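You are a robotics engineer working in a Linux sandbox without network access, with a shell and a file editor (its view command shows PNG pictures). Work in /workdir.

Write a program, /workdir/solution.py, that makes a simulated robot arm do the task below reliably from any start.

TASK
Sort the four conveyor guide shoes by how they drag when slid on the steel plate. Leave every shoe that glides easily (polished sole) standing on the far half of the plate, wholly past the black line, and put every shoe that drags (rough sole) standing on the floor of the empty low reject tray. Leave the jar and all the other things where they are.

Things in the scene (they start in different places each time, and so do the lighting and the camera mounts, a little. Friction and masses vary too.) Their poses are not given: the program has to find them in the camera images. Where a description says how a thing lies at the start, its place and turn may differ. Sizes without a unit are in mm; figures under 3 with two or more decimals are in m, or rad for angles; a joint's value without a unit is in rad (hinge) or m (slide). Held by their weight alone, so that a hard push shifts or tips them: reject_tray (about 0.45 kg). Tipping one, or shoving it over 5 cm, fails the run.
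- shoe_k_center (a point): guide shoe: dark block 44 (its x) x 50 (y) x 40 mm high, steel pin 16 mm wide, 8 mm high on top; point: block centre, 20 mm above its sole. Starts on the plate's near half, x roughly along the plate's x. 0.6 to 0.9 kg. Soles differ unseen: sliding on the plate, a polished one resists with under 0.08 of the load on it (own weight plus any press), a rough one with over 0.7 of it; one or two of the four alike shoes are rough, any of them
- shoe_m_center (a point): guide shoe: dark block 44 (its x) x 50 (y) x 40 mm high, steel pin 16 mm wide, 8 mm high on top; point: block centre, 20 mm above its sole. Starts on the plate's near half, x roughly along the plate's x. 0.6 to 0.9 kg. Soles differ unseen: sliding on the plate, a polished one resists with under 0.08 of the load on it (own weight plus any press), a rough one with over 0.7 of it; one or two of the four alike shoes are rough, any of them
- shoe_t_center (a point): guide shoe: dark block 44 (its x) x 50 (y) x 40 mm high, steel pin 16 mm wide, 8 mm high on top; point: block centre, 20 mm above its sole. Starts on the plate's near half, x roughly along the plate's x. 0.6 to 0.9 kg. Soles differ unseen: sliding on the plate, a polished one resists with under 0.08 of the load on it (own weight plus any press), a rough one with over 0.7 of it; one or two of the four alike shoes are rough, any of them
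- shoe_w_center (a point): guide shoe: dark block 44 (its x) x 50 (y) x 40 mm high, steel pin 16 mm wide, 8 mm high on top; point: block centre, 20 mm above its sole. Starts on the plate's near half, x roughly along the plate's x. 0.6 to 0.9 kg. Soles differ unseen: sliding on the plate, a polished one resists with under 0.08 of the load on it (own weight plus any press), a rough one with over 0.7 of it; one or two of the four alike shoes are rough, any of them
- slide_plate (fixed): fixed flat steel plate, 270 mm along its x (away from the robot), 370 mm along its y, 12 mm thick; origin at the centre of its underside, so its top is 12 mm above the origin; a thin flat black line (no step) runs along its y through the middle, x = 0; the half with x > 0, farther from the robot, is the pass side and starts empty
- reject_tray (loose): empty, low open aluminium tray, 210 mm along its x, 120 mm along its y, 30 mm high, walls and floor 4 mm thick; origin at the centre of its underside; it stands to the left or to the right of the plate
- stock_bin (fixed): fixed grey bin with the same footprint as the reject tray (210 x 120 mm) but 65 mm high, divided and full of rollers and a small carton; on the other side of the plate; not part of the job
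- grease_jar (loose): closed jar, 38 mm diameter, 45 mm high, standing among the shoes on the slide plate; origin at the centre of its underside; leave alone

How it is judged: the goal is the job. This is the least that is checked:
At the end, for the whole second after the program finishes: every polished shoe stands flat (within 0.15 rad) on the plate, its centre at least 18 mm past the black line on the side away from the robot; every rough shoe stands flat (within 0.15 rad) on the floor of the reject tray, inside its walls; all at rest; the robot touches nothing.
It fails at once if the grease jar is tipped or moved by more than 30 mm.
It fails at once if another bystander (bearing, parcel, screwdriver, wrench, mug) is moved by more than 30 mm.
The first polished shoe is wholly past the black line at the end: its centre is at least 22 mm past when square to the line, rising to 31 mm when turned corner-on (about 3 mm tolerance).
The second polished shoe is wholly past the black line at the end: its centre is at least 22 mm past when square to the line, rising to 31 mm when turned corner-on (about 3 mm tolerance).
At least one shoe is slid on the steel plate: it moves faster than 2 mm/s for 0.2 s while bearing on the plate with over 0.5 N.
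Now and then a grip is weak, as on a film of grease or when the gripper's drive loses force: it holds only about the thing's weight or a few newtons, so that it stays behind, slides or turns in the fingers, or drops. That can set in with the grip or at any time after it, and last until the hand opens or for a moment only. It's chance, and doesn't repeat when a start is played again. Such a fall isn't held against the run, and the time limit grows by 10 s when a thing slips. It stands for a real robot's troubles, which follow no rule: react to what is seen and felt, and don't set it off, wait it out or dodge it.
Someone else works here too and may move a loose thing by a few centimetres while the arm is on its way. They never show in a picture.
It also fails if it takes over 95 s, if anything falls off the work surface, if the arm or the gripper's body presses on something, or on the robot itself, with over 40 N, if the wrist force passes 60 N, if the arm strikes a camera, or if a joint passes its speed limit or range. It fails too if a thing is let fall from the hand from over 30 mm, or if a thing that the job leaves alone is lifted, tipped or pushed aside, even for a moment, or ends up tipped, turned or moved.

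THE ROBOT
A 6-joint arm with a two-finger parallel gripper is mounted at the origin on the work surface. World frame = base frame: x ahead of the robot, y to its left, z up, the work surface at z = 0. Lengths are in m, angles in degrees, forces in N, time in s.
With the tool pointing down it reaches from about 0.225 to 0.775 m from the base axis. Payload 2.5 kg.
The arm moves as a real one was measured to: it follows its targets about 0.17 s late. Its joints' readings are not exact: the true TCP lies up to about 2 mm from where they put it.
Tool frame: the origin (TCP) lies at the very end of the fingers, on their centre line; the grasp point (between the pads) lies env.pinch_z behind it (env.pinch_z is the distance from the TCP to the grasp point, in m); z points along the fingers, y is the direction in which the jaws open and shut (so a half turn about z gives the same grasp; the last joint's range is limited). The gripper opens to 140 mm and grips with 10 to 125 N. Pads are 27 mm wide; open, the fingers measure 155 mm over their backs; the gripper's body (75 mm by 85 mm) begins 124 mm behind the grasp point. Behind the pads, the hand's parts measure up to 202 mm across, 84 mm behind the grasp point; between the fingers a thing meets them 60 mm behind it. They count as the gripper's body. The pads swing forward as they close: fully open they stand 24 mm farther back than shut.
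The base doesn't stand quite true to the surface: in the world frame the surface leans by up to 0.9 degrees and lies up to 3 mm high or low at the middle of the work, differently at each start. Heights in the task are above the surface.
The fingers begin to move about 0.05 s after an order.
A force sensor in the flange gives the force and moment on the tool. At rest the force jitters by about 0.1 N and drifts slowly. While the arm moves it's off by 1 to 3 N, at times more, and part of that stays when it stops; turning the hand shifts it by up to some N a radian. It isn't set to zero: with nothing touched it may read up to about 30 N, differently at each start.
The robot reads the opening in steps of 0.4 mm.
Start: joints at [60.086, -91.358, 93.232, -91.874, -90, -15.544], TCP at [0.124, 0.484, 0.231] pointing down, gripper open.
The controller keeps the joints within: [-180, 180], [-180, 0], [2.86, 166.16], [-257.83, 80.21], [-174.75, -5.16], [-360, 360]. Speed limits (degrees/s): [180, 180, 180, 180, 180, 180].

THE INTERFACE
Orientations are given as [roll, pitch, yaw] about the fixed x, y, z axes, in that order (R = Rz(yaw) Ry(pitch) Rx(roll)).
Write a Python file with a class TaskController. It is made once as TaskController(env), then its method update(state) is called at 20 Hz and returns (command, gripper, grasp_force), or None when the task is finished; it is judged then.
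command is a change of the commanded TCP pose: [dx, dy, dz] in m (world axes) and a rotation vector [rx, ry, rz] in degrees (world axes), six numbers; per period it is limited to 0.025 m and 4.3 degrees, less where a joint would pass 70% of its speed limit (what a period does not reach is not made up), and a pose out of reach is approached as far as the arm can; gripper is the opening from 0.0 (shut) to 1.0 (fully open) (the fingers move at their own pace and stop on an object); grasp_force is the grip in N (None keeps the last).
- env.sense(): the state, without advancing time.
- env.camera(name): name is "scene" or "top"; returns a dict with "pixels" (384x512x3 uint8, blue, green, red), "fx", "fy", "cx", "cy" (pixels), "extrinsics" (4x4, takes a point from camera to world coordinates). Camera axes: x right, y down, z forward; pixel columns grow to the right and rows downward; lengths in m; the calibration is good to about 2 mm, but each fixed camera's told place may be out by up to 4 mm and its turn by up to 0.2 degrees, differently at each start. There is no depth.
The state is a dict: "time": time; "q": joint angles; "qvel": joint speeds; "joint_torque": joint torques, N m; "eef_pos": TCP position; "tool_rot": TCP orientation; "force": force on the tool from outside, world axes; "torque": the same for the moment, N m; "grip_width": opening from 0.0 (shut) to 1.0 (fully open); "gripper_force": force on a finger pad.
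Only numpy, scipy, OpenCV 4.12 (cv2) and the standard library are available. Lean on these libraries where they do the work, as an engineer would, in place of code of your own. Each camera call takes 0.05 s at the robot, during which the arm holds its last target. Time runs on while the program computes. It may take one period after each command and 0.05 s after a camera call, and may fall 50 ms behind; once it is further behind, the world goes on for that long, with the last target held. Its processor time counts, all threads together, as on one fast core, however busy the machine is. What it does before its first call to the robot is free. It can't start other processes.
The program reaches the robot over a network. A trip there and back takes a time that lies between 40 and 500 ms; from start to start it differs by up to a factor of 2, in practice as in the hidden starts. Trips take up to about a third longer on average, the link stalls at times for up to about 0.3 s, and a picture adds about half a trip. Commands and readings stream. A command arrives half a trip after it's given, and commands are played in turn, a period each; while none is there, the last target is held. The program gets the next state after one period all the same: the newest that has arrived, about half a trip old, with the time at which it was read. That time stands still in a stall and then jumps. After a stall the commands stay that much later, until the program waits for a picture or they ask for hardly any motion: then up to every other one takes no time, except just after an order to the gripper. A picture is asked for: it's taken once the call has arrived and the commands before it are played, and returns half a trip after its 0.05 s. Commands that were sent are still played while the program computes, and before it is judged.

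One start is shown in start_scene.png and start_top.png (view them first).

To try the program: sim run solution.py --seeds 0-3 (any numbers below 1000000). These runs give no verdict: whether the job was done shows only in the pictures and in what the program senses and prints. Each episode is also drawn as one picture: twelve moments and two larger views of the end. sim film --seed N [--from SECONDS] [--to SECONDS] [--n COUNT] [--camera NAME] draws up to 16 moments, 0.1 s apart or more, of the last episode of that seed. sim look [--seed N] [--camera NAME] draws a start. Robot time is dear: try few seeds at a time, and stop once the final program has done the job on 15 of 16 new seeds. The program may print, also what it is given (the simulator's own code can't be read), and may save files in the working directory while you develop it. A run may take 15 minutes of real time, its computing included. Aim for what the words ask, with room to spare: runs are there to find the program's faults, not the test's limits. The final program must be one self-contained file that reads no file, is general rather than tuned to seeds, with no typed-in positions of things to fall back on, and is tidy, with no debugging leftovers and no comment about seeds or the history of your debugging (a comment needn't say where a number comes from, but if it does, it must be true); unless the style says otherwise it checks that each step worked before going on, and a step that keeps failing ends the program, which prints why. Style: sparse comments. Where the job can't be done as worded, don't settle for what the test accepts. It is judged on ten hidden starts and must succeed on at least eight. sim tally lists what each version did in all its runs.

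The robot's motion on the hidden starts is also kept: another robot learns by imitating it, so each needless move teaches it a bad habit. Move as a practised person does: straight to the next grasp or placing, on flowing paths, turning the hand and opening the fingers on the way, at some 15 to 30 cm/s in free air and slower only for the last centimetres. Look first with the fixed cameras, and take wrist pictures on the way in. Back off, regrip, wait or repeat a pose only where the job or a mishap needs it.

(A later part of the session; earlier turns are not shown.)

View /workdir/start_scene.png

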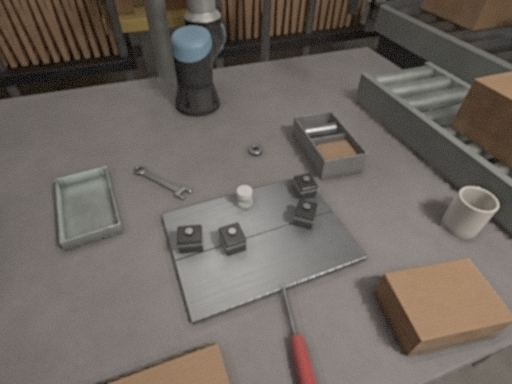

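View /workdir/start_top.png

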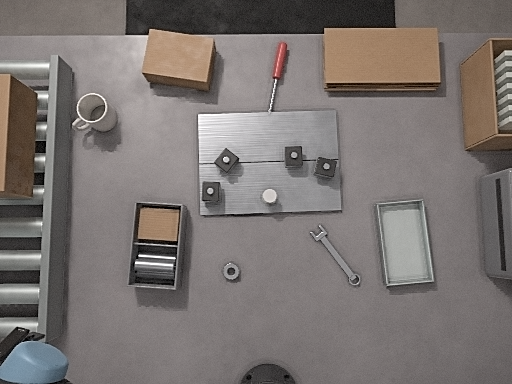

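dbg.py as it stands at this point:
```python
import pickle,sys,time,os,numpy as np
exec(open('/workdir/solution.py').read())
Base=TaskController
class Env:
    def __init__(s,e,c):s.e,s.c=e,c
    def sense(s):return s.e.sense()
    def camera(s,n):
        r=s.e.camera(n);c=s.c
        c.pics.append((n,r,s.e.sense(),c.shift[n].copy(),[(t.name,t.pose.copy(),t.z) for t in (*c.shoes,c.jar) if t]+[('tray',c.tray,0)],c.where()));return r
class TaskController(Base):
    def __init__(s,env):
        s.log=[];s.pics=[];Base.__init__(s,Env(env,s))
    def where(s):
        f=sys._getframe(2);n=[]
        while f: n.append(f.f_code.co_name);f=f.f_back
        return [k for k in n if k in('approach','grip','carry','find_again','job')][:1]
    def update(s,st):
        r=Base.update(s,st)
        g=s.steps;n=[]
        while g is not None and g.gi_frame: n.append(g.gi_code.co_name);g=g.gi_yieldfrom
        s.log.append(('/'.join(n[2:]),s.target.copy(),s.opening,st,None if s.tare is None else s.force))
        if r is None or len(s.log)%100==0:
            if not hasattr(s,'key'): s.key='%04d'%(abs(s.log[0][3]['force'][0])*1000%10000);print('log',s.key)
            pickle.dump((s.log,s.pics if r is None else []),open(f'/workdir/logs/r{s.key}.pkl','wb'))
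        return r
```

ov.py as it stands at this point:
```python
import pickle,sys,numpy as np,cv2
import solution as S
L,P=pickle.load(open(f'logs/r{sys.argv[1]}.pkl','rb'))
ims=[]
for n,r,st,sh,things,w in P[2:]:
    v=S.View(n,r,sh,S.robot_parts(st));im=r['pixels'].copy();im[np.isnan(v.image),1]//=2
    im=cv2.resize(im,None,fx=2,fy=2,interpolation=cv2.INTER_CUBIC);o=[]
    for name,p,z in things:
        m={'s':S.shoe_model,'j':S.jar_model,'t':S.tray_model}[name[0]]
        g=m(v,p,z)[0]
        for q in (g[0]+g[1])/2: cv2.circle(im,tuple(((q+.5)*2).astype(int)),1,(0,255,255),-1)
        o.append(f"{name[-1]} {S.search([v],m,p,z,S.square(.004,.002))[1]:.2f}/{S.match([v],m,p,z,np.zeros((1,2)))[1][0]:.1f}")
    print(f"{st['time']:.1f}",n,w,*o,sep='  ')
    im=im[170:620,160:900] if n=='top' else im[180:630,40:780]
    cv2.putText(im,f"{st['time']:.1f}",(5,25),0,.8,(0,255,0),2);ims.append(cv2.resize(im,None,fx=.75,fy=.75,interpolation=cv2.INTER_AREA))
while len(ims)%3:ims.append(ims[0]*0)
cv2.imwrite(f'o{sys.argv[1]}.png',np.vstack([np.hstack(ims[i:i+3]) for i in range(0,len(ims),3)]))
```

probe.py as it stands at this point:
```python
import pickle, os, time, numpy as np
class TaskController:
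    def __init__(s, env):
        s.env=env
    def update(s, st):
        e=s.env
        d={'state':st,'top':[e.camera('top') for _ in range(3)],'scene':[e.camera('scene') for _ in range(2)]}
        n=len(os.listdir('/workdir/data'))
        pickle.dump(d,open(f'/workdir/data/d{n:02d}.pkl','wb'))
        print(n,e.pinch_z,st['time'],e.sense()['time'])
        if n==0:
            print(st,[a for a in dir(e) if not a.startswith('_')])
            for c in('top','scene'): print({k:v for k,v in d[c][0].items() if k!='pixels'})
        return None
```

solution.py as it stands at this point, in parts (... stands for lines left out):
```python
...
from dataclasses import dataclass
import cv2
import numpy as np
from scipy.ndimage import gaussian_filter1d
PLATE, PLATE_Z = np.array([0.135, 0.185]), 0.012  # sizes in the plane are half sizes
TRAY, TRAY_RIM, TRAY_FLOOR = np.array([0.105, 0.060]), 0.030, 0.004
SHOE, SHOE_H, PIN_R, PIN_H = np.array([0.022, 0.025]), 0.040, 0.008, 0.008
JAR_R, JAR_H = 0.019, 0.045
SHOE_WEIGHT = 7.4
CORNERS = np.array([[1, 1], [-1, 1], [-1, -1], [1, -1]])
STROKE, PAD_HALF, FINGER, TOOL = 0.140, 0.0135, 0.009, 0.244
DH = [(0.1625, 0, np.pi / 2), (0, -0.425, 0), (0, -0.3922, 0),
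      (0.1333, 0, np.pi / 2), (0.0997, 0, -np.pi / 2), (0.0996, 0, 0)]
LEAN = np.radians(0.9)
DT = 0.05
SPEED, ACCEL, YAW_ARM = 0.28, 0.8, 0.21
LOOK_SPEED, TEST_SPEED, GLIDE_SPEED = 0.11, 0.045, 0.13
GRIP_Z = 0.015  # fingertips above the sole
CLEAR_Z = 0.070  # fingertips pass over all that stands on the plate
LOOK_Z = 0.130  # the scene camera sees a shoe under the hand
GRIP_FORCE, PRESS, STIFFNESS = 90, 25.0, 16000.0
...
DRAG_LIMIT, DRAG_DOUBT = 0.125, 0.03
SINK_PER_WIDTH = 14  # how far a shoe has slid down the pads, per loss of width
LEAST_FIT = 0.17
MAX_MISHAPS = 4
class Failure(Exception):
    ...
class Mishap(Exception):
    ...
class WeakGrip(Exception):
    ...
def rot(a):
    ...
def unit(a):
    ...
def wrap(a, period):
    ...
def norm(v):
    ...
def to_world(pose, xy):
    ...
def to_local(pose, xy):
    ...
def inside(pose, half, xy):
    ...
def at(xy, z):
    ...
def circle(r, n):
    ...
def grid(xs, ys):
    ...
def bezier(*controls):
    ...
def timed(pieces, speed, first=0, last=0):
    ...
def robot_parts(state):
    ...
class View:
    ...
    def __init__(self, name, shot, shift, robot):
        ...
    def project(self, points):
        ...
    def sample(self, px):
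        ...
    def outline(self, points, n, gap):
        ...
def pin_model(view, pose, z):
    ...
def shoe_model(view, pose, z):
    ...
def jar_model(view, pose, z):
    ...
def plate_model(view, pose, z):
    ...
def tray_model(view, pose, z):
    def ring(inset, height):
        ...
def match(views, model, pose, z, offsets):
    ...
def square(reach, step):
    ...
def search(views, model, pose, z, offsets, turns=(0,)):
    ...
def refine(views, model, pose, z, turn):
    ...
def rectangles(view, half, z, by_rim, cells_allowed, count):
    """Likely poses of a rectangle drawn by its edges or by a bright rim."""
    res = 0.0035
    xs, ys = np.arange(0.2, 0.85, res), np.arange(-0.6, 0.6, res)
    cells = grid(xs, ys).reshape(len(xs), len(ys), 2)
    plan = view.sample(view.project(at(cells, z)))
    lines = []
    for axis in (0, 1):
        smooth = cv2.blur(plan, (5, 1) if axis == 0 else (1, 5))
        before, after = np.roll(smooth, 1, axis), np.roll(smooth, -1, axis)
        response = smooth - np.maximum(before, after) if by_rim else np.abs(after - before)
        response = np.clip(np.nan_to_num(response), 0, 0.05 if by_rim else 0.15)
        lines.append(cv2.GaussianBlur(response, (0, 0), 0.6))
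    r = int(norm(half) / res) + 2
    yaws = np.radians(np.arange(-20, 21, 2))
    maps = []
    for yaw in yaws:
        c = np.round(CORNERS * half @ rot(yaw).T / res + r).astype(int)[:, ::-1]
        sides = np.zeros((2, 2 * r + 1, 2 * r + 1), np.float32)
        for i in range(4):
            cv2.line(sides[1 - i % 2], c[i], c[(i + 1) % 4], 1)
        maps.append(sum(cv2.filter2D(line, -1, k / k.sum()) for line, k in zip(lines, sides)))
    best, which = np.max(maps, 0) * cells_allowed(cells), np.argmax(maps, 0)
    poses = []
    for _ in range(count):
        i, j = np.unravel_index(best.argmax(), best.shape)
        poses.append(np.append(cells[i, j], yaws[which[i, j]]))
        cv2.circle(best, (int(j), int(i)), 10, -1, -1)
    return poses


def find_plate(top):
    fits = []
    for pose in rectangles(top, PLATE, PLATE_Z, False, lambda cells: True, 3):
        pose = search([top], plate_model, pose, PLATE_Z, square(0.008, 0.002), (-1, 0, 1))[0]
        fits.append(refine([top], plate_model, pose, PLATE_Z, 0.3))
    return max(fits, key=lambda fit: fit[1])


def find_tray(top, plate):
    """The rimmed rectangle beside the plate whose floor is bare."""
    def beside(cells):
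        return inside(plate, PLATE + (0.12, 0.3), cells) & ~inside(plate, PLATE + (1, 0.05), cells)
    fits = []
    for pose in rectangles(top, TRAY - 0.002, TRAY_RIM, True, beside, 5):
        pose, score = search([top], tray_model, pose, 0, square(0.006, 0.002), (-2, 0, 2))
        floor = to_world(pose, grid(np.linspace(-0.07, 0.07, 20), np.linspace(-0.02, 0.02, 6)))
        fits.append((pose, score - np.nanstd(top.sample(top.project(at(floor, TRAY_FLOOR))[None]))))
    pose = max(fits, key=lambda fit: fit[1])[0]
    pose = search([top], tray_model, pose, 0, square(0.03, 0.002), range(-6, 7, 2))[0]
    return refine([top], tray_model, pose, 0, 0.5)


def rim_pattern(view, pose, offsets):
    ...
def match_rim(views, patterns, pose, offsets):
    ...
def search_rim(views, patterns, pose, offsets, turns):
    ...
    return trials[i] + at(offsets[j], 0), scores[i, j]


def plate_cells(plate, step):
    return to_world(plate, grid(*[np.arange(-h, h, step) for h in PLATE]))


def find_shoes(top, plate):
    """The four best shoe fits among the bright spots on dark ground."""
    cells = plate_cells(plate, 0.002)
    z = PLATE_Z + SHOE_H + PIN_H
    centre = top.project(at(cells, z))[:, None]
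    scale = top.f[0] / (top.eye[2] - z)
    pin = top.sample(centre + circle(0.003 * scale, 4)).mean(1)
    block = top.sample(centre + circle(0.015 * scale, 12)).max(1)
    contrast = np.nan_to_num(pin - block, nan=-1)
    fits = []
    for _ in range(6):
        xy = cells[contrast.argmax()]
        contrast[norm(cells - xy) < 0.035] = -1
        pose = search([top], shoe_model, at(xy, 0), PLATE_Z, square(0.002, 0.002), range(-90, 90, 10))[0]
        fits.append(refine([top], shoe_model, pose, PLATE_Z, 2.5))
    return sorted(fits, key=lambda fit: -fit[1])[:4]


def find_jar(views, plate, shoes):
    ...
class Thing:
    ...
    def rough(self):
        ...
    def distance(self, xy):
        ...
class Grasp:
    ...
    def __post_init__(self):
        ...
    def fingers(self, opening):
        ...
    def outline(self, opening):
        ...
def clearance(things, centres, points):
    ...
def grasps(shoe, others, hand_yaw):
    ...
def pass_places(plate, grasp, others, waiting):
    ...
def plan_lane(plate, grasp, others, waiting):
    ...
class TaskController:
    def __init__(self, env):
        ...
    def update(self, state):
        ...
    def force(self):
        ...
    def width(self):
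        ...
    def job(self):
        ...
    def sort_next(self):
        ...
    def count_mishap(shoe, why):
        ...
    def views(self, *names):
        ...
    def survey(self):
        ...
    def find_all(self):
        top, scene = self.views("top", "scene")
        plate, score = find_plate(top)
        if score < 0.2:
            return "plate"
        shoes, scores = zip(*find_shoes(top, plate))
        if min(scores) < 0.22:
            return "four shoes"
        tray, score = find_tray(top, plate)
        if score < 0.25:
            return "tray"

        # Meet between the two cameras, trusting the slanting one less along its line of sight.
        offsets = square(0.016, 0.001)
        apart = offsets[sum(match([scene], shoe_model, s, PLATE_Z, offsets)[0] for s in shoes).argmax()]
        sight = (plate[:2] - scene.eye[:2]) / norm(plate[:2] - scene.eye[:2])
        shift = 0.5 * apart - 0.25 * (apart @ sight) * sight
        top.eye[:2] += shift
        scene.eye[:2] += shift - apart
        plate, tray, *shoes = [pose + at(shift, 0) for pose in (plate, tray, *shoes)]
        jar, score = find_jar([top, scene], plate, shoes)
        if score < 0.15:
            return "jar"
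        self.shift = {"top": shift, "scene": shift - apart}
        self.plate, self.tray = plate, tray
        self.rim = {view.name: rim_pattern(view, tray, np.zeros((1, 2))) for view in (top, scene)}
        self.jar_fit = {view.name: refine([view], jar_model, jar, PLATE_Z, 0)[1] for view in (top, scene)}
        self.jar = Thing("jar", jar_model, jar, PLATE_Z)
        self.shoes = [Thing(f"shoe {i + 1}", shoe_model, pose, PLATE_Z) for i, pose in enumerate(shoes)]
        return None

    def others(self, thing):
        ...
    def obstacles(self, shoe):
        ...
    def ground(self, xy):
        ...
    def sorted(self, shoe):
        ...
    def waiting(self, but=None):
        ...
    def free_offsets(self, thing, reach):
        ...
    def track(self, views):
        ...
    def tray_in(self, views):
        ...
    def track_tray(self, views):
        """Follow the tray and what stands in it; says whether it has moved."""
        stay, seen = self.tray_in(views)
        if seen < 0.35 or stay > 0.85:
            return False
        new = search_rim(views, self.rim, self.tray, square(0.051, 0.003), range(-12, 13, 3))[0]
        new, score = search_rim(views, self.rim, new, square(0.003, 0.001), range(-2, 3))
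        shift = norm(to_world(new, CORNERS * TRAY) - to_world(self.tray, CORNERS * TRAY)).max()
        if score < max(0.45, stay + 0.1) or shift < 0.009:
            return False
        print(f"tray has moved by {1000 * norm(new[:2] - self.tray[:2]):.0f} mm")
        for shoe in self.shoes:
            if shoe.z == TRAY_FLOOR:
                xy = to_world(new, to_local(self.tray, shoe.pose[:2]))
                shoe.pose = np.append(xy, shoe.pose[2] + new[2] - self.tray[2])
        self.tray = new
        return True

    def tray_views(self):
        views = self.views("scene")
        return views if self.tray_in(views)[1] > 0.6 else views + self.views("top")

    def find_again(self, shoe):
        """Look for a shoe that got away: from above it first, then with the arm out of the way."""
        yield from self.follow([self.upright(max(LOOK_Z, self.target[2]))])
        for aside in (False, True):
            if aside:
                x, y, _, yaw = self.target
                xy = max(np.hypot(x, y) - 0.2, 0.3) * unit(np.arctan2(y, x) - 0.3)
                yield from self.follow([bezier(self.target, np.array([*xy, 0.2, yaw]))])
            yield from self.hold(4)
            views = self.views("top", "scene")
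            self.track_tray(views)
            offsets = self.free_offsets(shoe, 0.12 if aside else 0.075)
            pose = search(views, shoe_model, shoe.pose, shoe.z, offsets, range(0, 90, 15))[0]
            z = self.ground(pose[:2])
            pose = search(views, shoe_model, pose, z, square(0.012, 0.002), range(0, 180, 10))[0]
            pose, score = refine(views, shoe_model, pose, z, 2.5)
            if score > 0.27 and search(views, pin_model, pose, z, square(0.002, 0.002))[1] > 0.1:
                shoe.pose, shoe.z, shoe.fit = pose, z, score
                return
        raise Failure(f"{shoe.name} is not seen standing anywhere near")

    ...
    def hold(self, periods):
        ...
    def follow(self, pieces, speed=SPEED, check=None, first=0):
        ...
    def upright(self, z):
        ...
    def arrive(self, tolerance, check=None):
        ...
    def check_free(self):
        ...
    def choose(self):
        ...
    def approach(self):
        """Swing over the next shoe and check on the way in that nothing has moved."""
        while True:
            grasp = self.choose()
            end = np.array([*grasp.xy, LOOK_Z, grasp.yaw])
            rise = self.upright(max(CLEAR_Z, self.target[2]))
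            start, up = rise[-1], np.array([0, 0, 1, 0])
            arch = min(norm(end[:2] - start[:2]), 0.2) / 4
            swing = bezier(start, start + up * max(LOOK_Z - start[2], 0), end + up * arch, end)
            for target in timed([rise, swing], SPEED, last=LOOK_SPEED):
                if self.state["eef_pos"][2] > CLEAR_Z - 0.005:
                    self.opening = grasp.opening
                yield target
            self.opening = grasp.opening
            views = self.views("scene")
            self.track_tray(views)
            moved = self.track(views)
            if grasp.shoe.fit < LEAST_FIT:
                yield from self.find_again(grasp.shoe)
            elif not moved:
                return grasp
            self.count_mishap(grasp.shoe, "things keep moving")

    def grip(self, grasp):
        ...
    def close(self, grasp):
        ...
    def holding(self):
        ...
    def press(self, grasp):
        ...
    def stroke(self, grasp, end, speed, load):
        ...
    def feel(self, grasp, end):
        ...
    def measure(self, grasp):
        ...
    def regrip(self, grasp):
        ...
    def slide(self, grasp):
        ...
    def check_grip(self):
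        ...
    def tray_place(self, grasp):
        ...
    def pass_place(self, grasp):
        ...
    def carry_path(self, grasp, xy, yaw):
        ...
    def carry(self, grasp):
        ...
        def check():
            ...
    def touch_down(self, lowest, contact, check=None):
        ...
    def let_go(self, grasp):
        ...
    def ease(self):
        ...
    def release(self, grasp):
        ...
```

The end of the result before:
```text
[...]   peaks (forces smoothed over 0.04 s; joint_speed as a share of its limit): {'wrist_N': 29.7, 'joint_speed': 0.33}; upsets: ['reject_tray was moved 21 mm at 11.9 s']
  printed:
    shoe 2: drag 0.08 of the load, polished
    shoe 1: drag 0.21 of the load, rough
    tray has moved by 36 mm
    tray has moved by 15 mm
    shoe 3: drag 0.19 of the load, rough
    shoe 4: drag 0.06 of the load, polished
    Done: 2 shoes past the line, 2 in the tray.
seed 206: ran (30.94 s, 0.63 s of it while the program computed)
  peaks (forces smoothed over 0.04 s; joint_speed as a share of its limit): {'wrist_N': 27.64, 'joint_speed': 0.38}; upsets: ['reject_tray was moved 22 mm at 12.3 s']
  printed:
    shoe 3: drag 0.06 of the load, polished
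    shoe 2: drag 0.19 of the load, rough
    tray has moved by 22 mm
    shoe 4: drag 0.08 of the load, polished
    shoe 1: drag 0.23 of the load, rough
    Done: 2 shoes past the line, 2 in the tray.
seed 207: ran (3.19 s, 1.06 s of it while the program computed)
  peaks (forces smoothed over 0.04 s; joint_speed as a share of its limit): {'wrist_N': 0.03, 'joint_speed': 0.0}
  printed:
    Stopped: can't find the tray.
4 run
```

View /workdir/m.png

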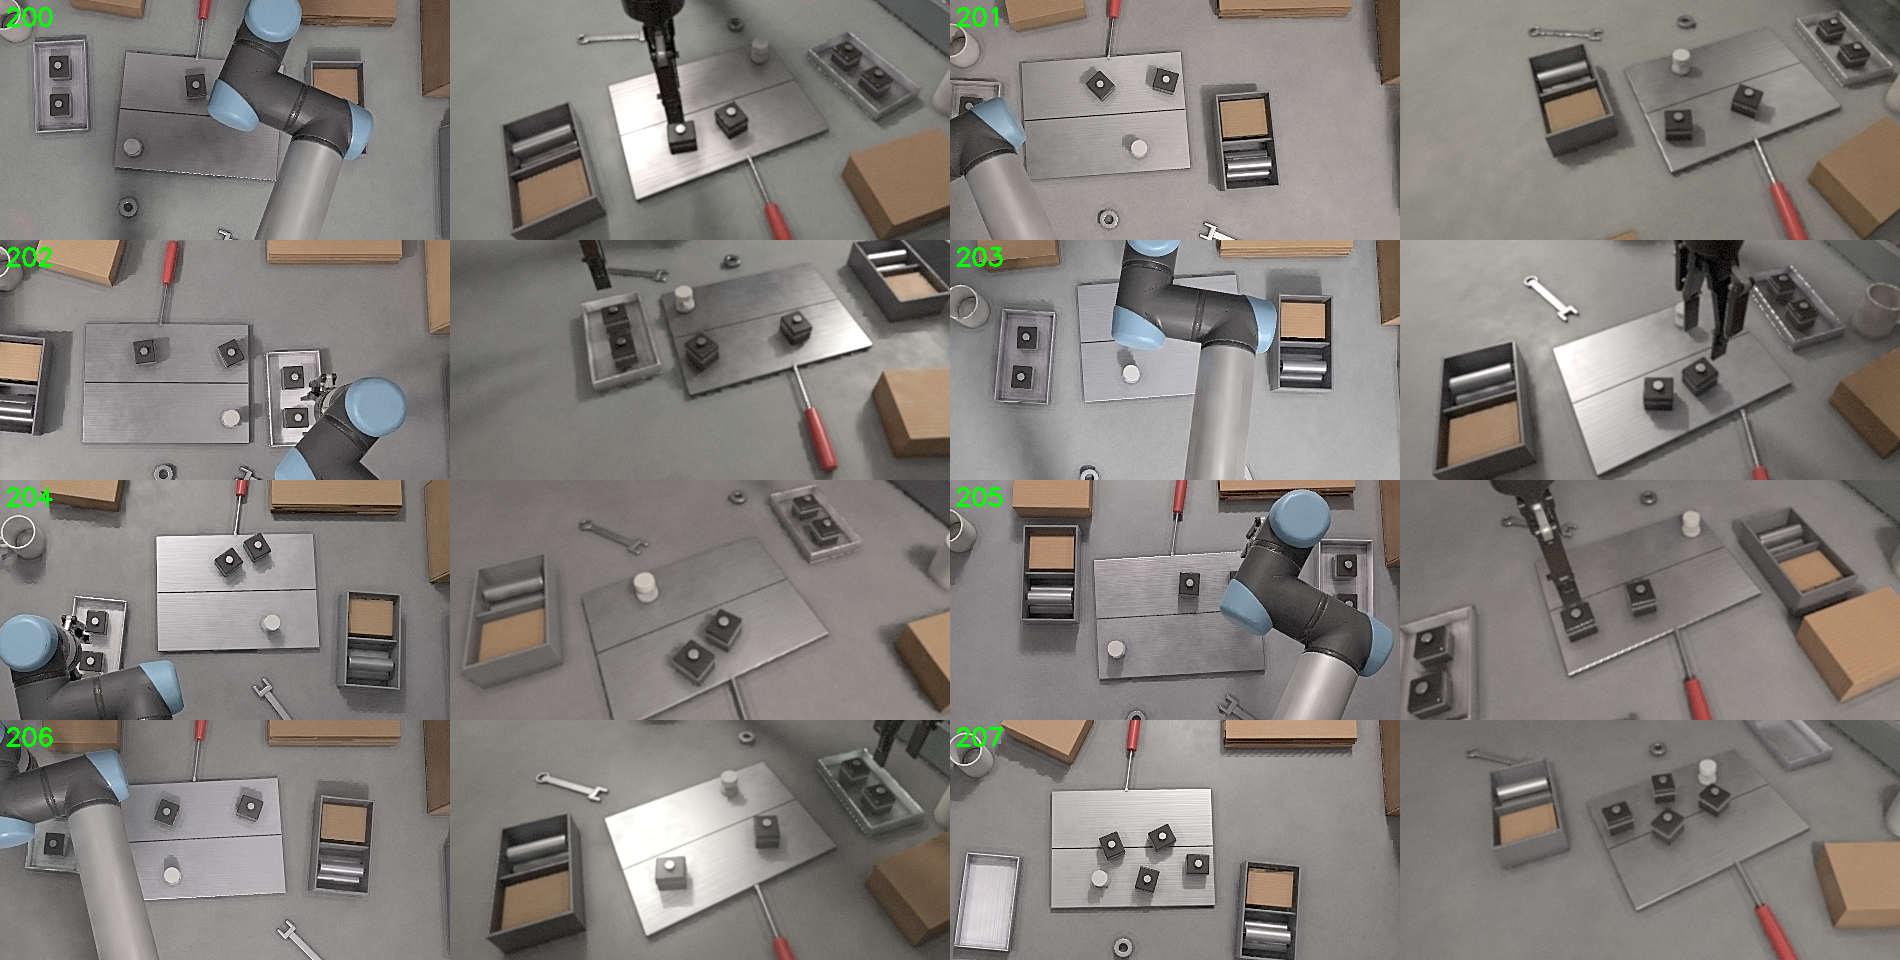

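```bash
cd /workdir; sed -i "s/n=len(os.listdir('\/workdir\/data'))/n=int(abs(st['force'][0])*1e5%90000)+100/; s/range(3)\]/range(1)]/; s/range(2)\]/range(1)]/" probe.py; sim run probe.py --seeds 207-207|grep -A1 printed; sim run probe.py --seeds 300-339 | tail -1; sim run dbg.py --seeds 205-205
cat > pt.py <<'E'
import pickle,glob,numpy as np,sys,cv2
import solution as S
from multiprocessing import Pool
class Env:
    def __init__(s,d):s.d=d
    def camera(s,n):return s.d[n][0]
    def sense(s):return s.d['state']
sc={}
for n in('find_plate','find_tray','find_jar','find_shoes'):
    def w(f,n=n):
        def g(*a):
            r=f(*a);sc[n[5:]]=r;return r
        return g
    setattr(S,n,w(getattr(S,n)))
def run(f):
    sc.clear();d=pickle.load(open(f,'rb'));c=S.TaskController(Env(d));m=c.find_all()
    top=c.views('top')[0];im=cv2.resize(d['top'][0]['pixels'],None,fx=2,fy=2)
    if not m:
      for mo,p,z in [(t.model,t.pose,t.z) for t in c.shoes+[c.jar]]+[(S.tray_model,c.tray,0),(S.plate_model,c.plate,.012)]:
        g=mo(top,p,z)[-1 if mo is S.tray_model else 0]
        for q in (g[0] if mo is S.tray_model else (g[0]+g[1])/2):cv2.circle(im,tuple(((q+.5)*2).astype(int)),1,(0,0,255),-1)
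      c.target=np.array([.124,.484,.23,1.32]);c.choose()
    return (f[5:-4],m,round(float(sc['plate'][1]),2),round(float(sc['shoes'][-1][1]),2),round(float(sc['tray'][1]),2),(S.to_local(sc['plate'][0],sc['tray'][0][:2])*1e3).round().tolist(),round(float(sc.get('jar',(0,0))[1]),2)),cv2.resize(im[180:620,140:900],None,fx=.5,fy=.5,interpolation=cv2.INTER_AREA)
R=Pool(4).map(run,sorted(glob.glob('data/*.pkl'),key=lambda f:-len(f)))
for r,_ in R:print(*r)
I=[r[1] for r in R][:40]
cv2.imwrite('m.png',np.vstack([np.hstack(I[i:i+5]) for i in range(0,40,5)]))
E
OMP_NUM_THREADS=1 python pt.py
```

```text
  printed:
    41961 0.0188 0.0 0.2333
40 run
seed 205: ran (31.18 s, 0.57 s of it while the program computed)
  peaks (forces smoothed over 0.04 s; joint_speed as a share of its limit): {'wrist_N': 29.77, 'joint_speed': 0.32}; upsets: ['reject_tray was moved 21 mm at 12.0 s']
  printed:
    log 0092
    shoe 2: drag 0.07 of the load, polished
    shoe 1: drag 0.23 of the load, rough
    tray has moved by 20 mm
    shoe 3: drag 0.21 of the load, rough
    shoe 4: drag 0.07 of the load, polished
    Done: 2 shoes past the line, 2 in the tray.
seed 205 drawn, picture: /workdir/pics/film_106_205.png
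1 run
d72048 None 0.49 0.47 0.56 [-145.0, 293.0] 0.54
d88972 None 0.47 0.41 0.49 [68.0, 326.0] 0.66
d72630 None 0.49 0.47 0.47 [-71.0, -333.0] 0.65
d52955 None 0.47 0.44 0.5 [-148.0, -316.0] 0.56
d62589 None 0.47 0.41 0.55 [-169.0, -292.0] 0.42
d15504 None 0.48 0.45 0.45 [-88.0, -356.0] 0.58
d12540 None 0.53 0.42 0.54 [-17.0, 306.0] 0.58
d11085 None 0.49 0.44 0.54 [-140.0, -298.0] 0.64
d53243 None 0.61 0.52 0.44 [-2.0, 300.0] 0.57
d29690 None 0.55 0.51 0.5 [-41.0, 293.0] 0.5
d48109 tray 0.37 0.34 0.1 [67.0, -373.0] 0.0
d46077 None 0.47 0.44 0.5 [-167.0, 289.0] 0.49
d71386 None 0.51 0.47 0.51 [-166.0, 276.0] 0.63
d54723 None 0.55 0.47 0.49 [-40.0, -326.0] 0.56
d17136 None 0.54 0.54 0.56 [-112.0, -285.0] 0.54
d21456 None 0.37 0.41 0.54 [-178.0, -325.0] 0.65
d43004 None 0.42 0.46 0.51 [-35.0, 349.0] 0.57
d73623 None 0.61 0.52 0.53 [4.0, -310.0] 0.56
d13288 None 0.43 0.41 0.49 [-163.0, 298.0] 0.46
d21645 None 0.45 0.45 0.53 [-136.0, 296.0] 0.65
d51224 None 0.53 0.43 0.59 [-83.0, -327.0] 0.6
d26739 None 0.44 0.45 0.54 [-123.0, 281.0] 0.56
d31696 None 0.44 0.45 0.59 [-62.0, -340.0] 0.63
d50038 None 0.53 0.48 0.51 [-153.0, -286.0] 0.52
d35089 None 0.44 0.42 0.54 [-96.0, 313.0] 0.58
d78670 None 0.51 0.44 0.42 [-209.0, 282.0] 0.6
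d65407 None 0.55 0.48 0.62 [-162.0, 317.0] 0.61
d78727 None 0.56 0.5 0.52 [-67.0, 296.0] 0.51
d36464 None 0.53 0.51 0.52 [-45.0, -283.0] 0.52
d14165 None 0.41 0.38 0.53 [-137.0, 306.0] 0.54
d41961 tray 0.6 0.52 0.15 [129.0, -381.0] 0.0
d32927 None 0.46 0.44 0.49 [-119.0, 300.0] 0.55
d64668 None 0.45 0.38 0.45 [18.0, 304.0] 0.54
d45891 None 0.54 0.52 0.54 [60.0, 287.0] 0.52
d83900 None 0.59 0.48 0.52 [-76.0, -315.0] 0.44
d72687 None 0.59 0.48 0.5 [-7.0, -329.0] 0.6
d8760 None 0.44 0.35 0.47 [-60.0, 284.0] 0.63
d7035 None 0.52 0.48 0.44 [-24.0, 313.0] 0.54
d1605 None 0.43 0.47 0.51 [-85.0, 308.0] 0.46
d6084 None 0.45 0.44 0.46 [27.0, 310.0] 0.58
d5256 None 0.47 0.42 0.58 [-102.0, -303.0] 0.63
d03 None 0.5 0.47 0.54 [-112.0, 298.0] 0.52
d12 None 0.52 0.5 0.49 [-158.0, 294.0] 0.55
d01 None 0.46 0.45 0.56 [-5.0, -309.0] 0.58
d07 None 0.49 0.44 0.41 [61.0, 324.0] 0.42
d14 None 0.55 0.51 0.56 [-45.0, -320.0] 0.58
d06 None 0.51 0.51 0.48 [-147.0, 306.0] 0.56
d17 None 0.37 0.37 0.53 [-39.0, -291.0] 0.56
d18 None 0.52 0.44 0.47 [3.0, -304.0] 0.46
d00 None 0.51 0.49 0.56 [93.0, 281.0] 0.61
d05 None 0.41 0.38 0.5 [-15.0, 327.0] 0.69
d19 None 0.5 0.43 0.48 [-4.0, -305.0] 0.64
d11 None 0.56 0.5 0.49 [-27.0, -324.0] 0.61
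d15 None 0.56 0.47 0.6 [-65.0, 342.0] 0.42
d16 None 0.52 0.47 0.47 [-121.0, -340.0] 0.62
d08 None 0.51 0.51 0.51 [-46.0, 309.0] 0.6
d10 None 0.45 0.4 0.48 [-77.0, 292.0] 0.43
d09 None 0.52 0.46 0.57 [-63.0, 327.0] 0.62
d13 None 0.53 0.45 0.56 [-94.0, -298.0] 0.43
d02 None 0.49 0.45 0.45 [-22.0, 307.0] 0.5
d04 None 0.39 0.43 0.6 [7.0, -284.0] 0.61
```

```bash
cd /workdir; python - <<'E'
import pickle,numpy as np,cv2,solution as S
ims=[]
for k in('48109','41961'):
    d=pickle.load(open(f'data/d{k}.pkl','rb'));top=S.View('top',d['top'][0],np.zeros(2),S.robot_parts(d['state']))
    plate,_=S.find_plate(top)
    im=d['top'][0]['pixels'].copy();im[np.isnan(top.image),1]//=2;im=cv2.resize(im,None,fx=1.7,fy=1.7,interpolation=cv2.INTER_CUBIC)
    b=lambda c:S.inside(plate,S.PLATE+(.12,.3),c)&~S.inside(plate,S.PLATE+(1,.05),c)
    for p in S.rectangles(top,S.TRAY-.002,S.TRAY_RIM,True,b,5):
        q,s=S.search([top],S.tray_model,p,0,S.square(.006,.002),(-2,0,2))
        fl=S.to_world(q,S.grid(np.linspace(-.07,.07,20),np.linspace(-.02,.02,6)))
        print(k,p.round(3),S.to_local(plate,p[:2]).round(3),round(s,2),np.nanstd(top.sample(top.project(S.at(fl,.004))[None])))
        cv2.polylines(im,[(top.project(S.at(S.to_world(p,S.CORNERS*S.TRAY),.03))*1.7).astype('i4')],True,(0,0,255))
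    ims.append(im)
cv2.imwrite('m2.png',np.hstack(ims))
E
python ov.py 0092
```

View /workdir/m2.png

View /workdir/o0092.png

```text
48109 [0.592 0.383 0.   ] [0.016 0.283] 0.2 0.19609948
48109 [ 0.683 -0.275  0.   ] [ 0.069 -0.38 ] 0.1 0.012483006
48109 [ 0.809 -0.275  0.   ] [ 0.195 -0.387] 0.01 0.11690184
48109 [0.389 0.383 0.   ] [-0.187  0.294] 0.18 0.24630024
48109 [0.487 0.383 0.035] [-0.089  0.289] 0.2 0.2793019
41961 [ 0.407 -0.24  -0.14 ] [-0.142 -0.295] 0.18 0.4207266
41961 [ 0.68  -0.243  0.   ] [ 0.131 -0.303] 0.13 0.018192276
41961 [ 0.68  -0.296  0.   ] [ 0.13  -0.356] 0.13 0.0128562255
41961 [ 0.68  -0.334  0.   ] [ 0.13  -0.394] 0.13 0.009463116
41961 [ 0.68  -0.373  0.   ] [ 0.129 -0.433] 0.12 0.008400005
3.9  scene  ['approach']  1 0.14/0.3  2 0.41/1.0  3 0.41/1.0  4 0.39/1.0  r 0.49/1.0  y 0.24/1.0
8.4  scene  ['approach']  1 0.38/1.0  2 0.40/1.0  3 0.41/1.0  4 0.39/1.0  r 0.50/1.0  y 0.24/1.0
12.9  scene  ['carry']  1 0.03/0.4  2 0.41/1.0  3 0.41/1.0  4 0.40/1.0  r 0.50/1.0  y 0.13/0.8
13.4  scene  ['carry']  1 0.00/0.4  2 0.41/1.0  3 0.41/1.0  4 0.40/1.0  r 0.51/1.0  y 0.25/0.6
13.6  top  ['carry']  1 -0.00/0.2  2 0.52/1.0  3 0.48/1.0  4 0.43/1.0  r 0.68/1.0  y 0.40/0.6
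17.4  scene  ['approach']  1 0.44/1.0  2 0.41/1.0  3 0.41/1.0  4 0.23/0.4  r 0.48/1.0  y 0.26/0.7
21.6  scene  ['carry']  1 0.33/0.5  2 0.41/1.0  3 0.05/0.7  4 0.41/1.0  r 0.51/1.0  y 0.23/0.6
25.1  scene  ['approach']  1 0.43/1.0  2 0.41/1.0  3 0.41/1.0  4 0.41/1.0  r 0.50/1.0  y 0.26/0.7
29.7  top  ['job']  1 0.11/0.1  2 0.52/1.0  3 0.49/1.0  4 0.00/0.0  r 0.68/1.0  y 0.28/0.4
29.9  scene  ['job']  1 0.43/1.0  2 0.41/1.0  3 0.42/1.0  4 0.46/0.7  r 0.48/1.0  y 0.25/0.7
```

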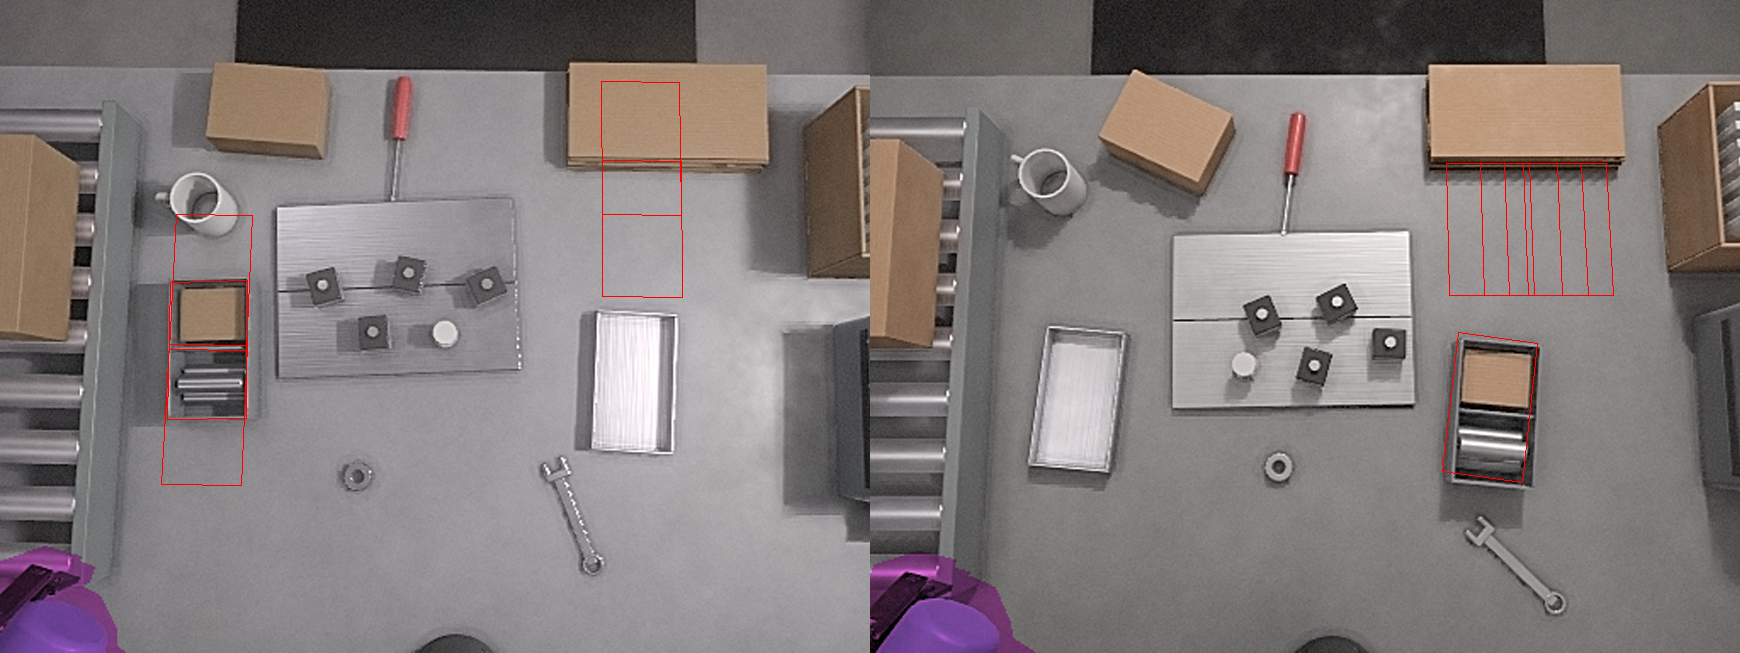

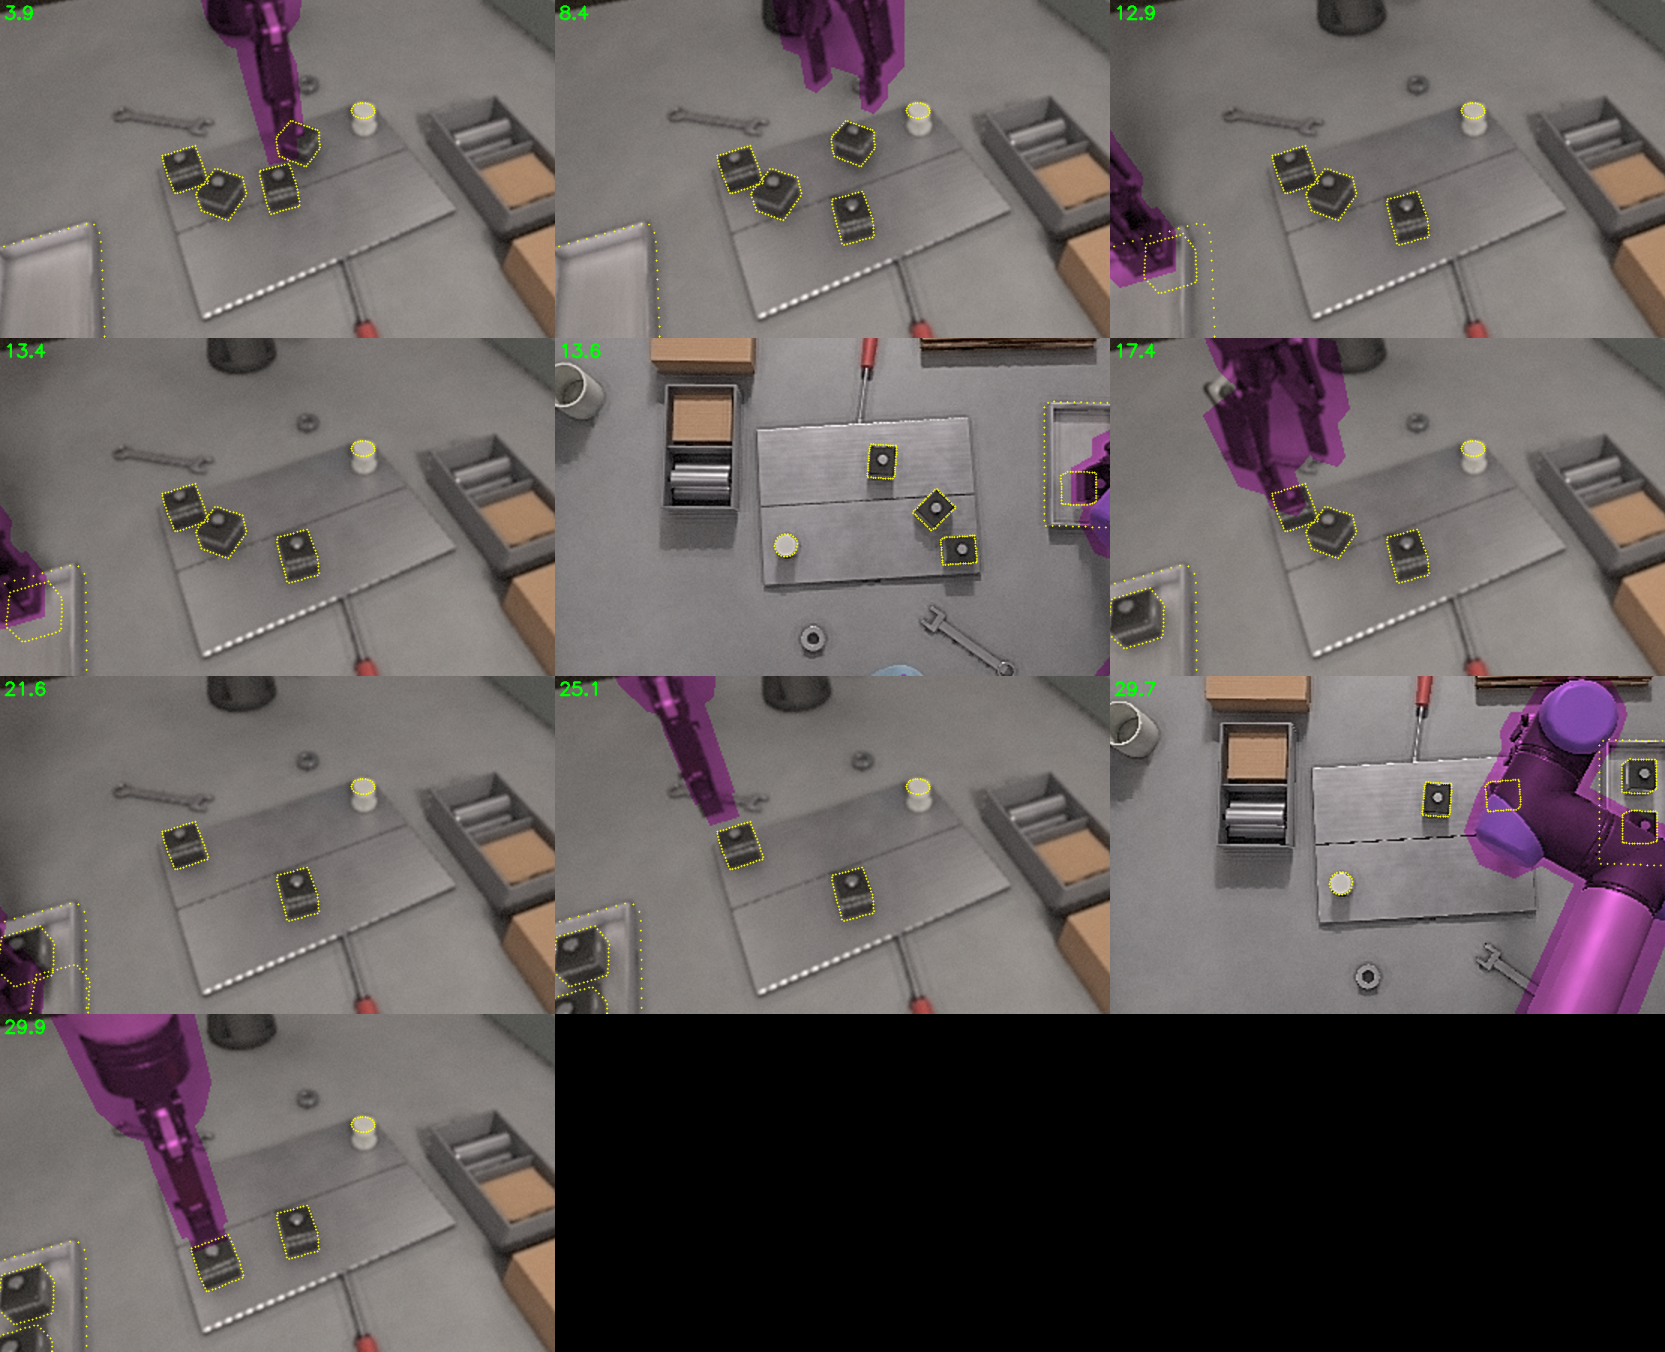

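```bash
cd /workdir; python - <<'E'
s=open('solution.py').read()
def R(a,b):
    global s
    assert s.count(a)==1,a
    s=s.replace(a,b)
R("""        before, after = np.roll(smooth, 1, axis), np.roll(smooth, -1, axis)
        response = smooth - np.maximum(before, after) if by_rim else np.abs(after - before)
        response = np.clip(np.nan_to_num(response), 0, 0.05 if by_rim else 0.15)
""","""        before, after = np.roll(smooth, 1 + by_rim, axis), np.roll(smooth, -1 - by_rim, axis)
        response = smooth - (before + after) / 2 if by_rim else np.abs(after - before)
        response = np.clip(np.nan_to_num(response), 0, 0.1 if by_rim else 0.15)
""")
R("""        maps.append(sum(cv2.filter2D(line, -1, k / k.sum()) for line, k in zip(lines, sides)))""",
"""        maps.append(np.prod([cv2.filter2D(line, -1, k / k.sum()) for line, k in zip(lines, sides)], 0))""")
R("True, beside, 5)","True, beside, 8)")
R("""        return views if self.tray_in(views)[1] > 0.6 else views + self.views("top")""",
"""        stay, seen = self.tray_in(views)
        return views if stay > 0.7 and seen > 0.6 else views + self.views("top")""")
R("""            self.track_tray(views)
            moved =""","""            if self.tray_in(views)[1] > 0.9:
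                self.track_tray(views)
            moved =""")
open('solution.py','w').write(s)
E
OMP_NUM_THREADS=1 python pt.py > pt.txt; awk '$2!="None"' pt.txt; python - <<'E'
import pickle,glob,numpy as np,solution as S
rows=[l.split() for l in open('pt.txt')];print(len(rows),'min plate/shoe/tray/jar',[min(float(r[i]) for r in rows) for i in(2,3,4,-1)])
ranks=[];pr=[]
for f in glob.glob('data/*.pkl'):
    d=pickle.load(open(f,'rb'));top=S.View('top',d['top'][0],np.zeros(2),S.robot_parts(d['state']));plate=S.find_plate(top)[0];t=S.find_tray(top,plate)[0]
    b=lambda c:S.inside(plate,S.PLATE+(.12,.3),c)&~S.inside(plate,S.PLATE+(1,.05),c)
    ranks.append(int(np.argmin([S.norm((p-t)[:2]) for p in S.rectangles(top,S.TRAY-.002,S.TRAY_RIM,True,b,8)])))
    pr.append(int(np.argmin([S.norm((p-plate)[:2]) for p in S.rectangles(top,S.PLATE,.012,False,lambda c:True,3)])))
print('tray rank',np.bincount(ranks),'plate rank',np.bincount(pr))
E
```

View /workdir/m.png

```text
multiprocessing.pool.RemoteTraceback: 
"""
Traceback (most recent call last):
  File "/workdir/pt.py", line 23, in run
    return (f[5:-4],m,round(float(sc['plate'][1]),2),round(float(sc['shoes'][-1][1]),2),round(float(sc['tray'][1]),2),(S.to_local(sc['plate'][0],sc['tray'][0][:2])*1e3).round().tolist(),round(float(sc.get('jar',(0,0))[1]),2)),cv2.resize(im[180:620,140:900],None,fx=.5,fy=.5,interpolation=cv2.INTER_AREA)
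                                                                 ~~^^^^^^^^^
KeyError: 'shoes'
"""

The above exception was the direct cause of the following exception:

Traceback (most recent call last):
  File "/workdir/pt.py", line 24, in <module>
    R=Pool(4).map(run,sorted(glob.glob('data/*.pkl'),key=lambda f:-len(f)))
KeyError: 'shoes'
Traceback (most recent call last):
  File "<stdin>", line 2, in <module>
ValueError: min() iterable argument is empty
```

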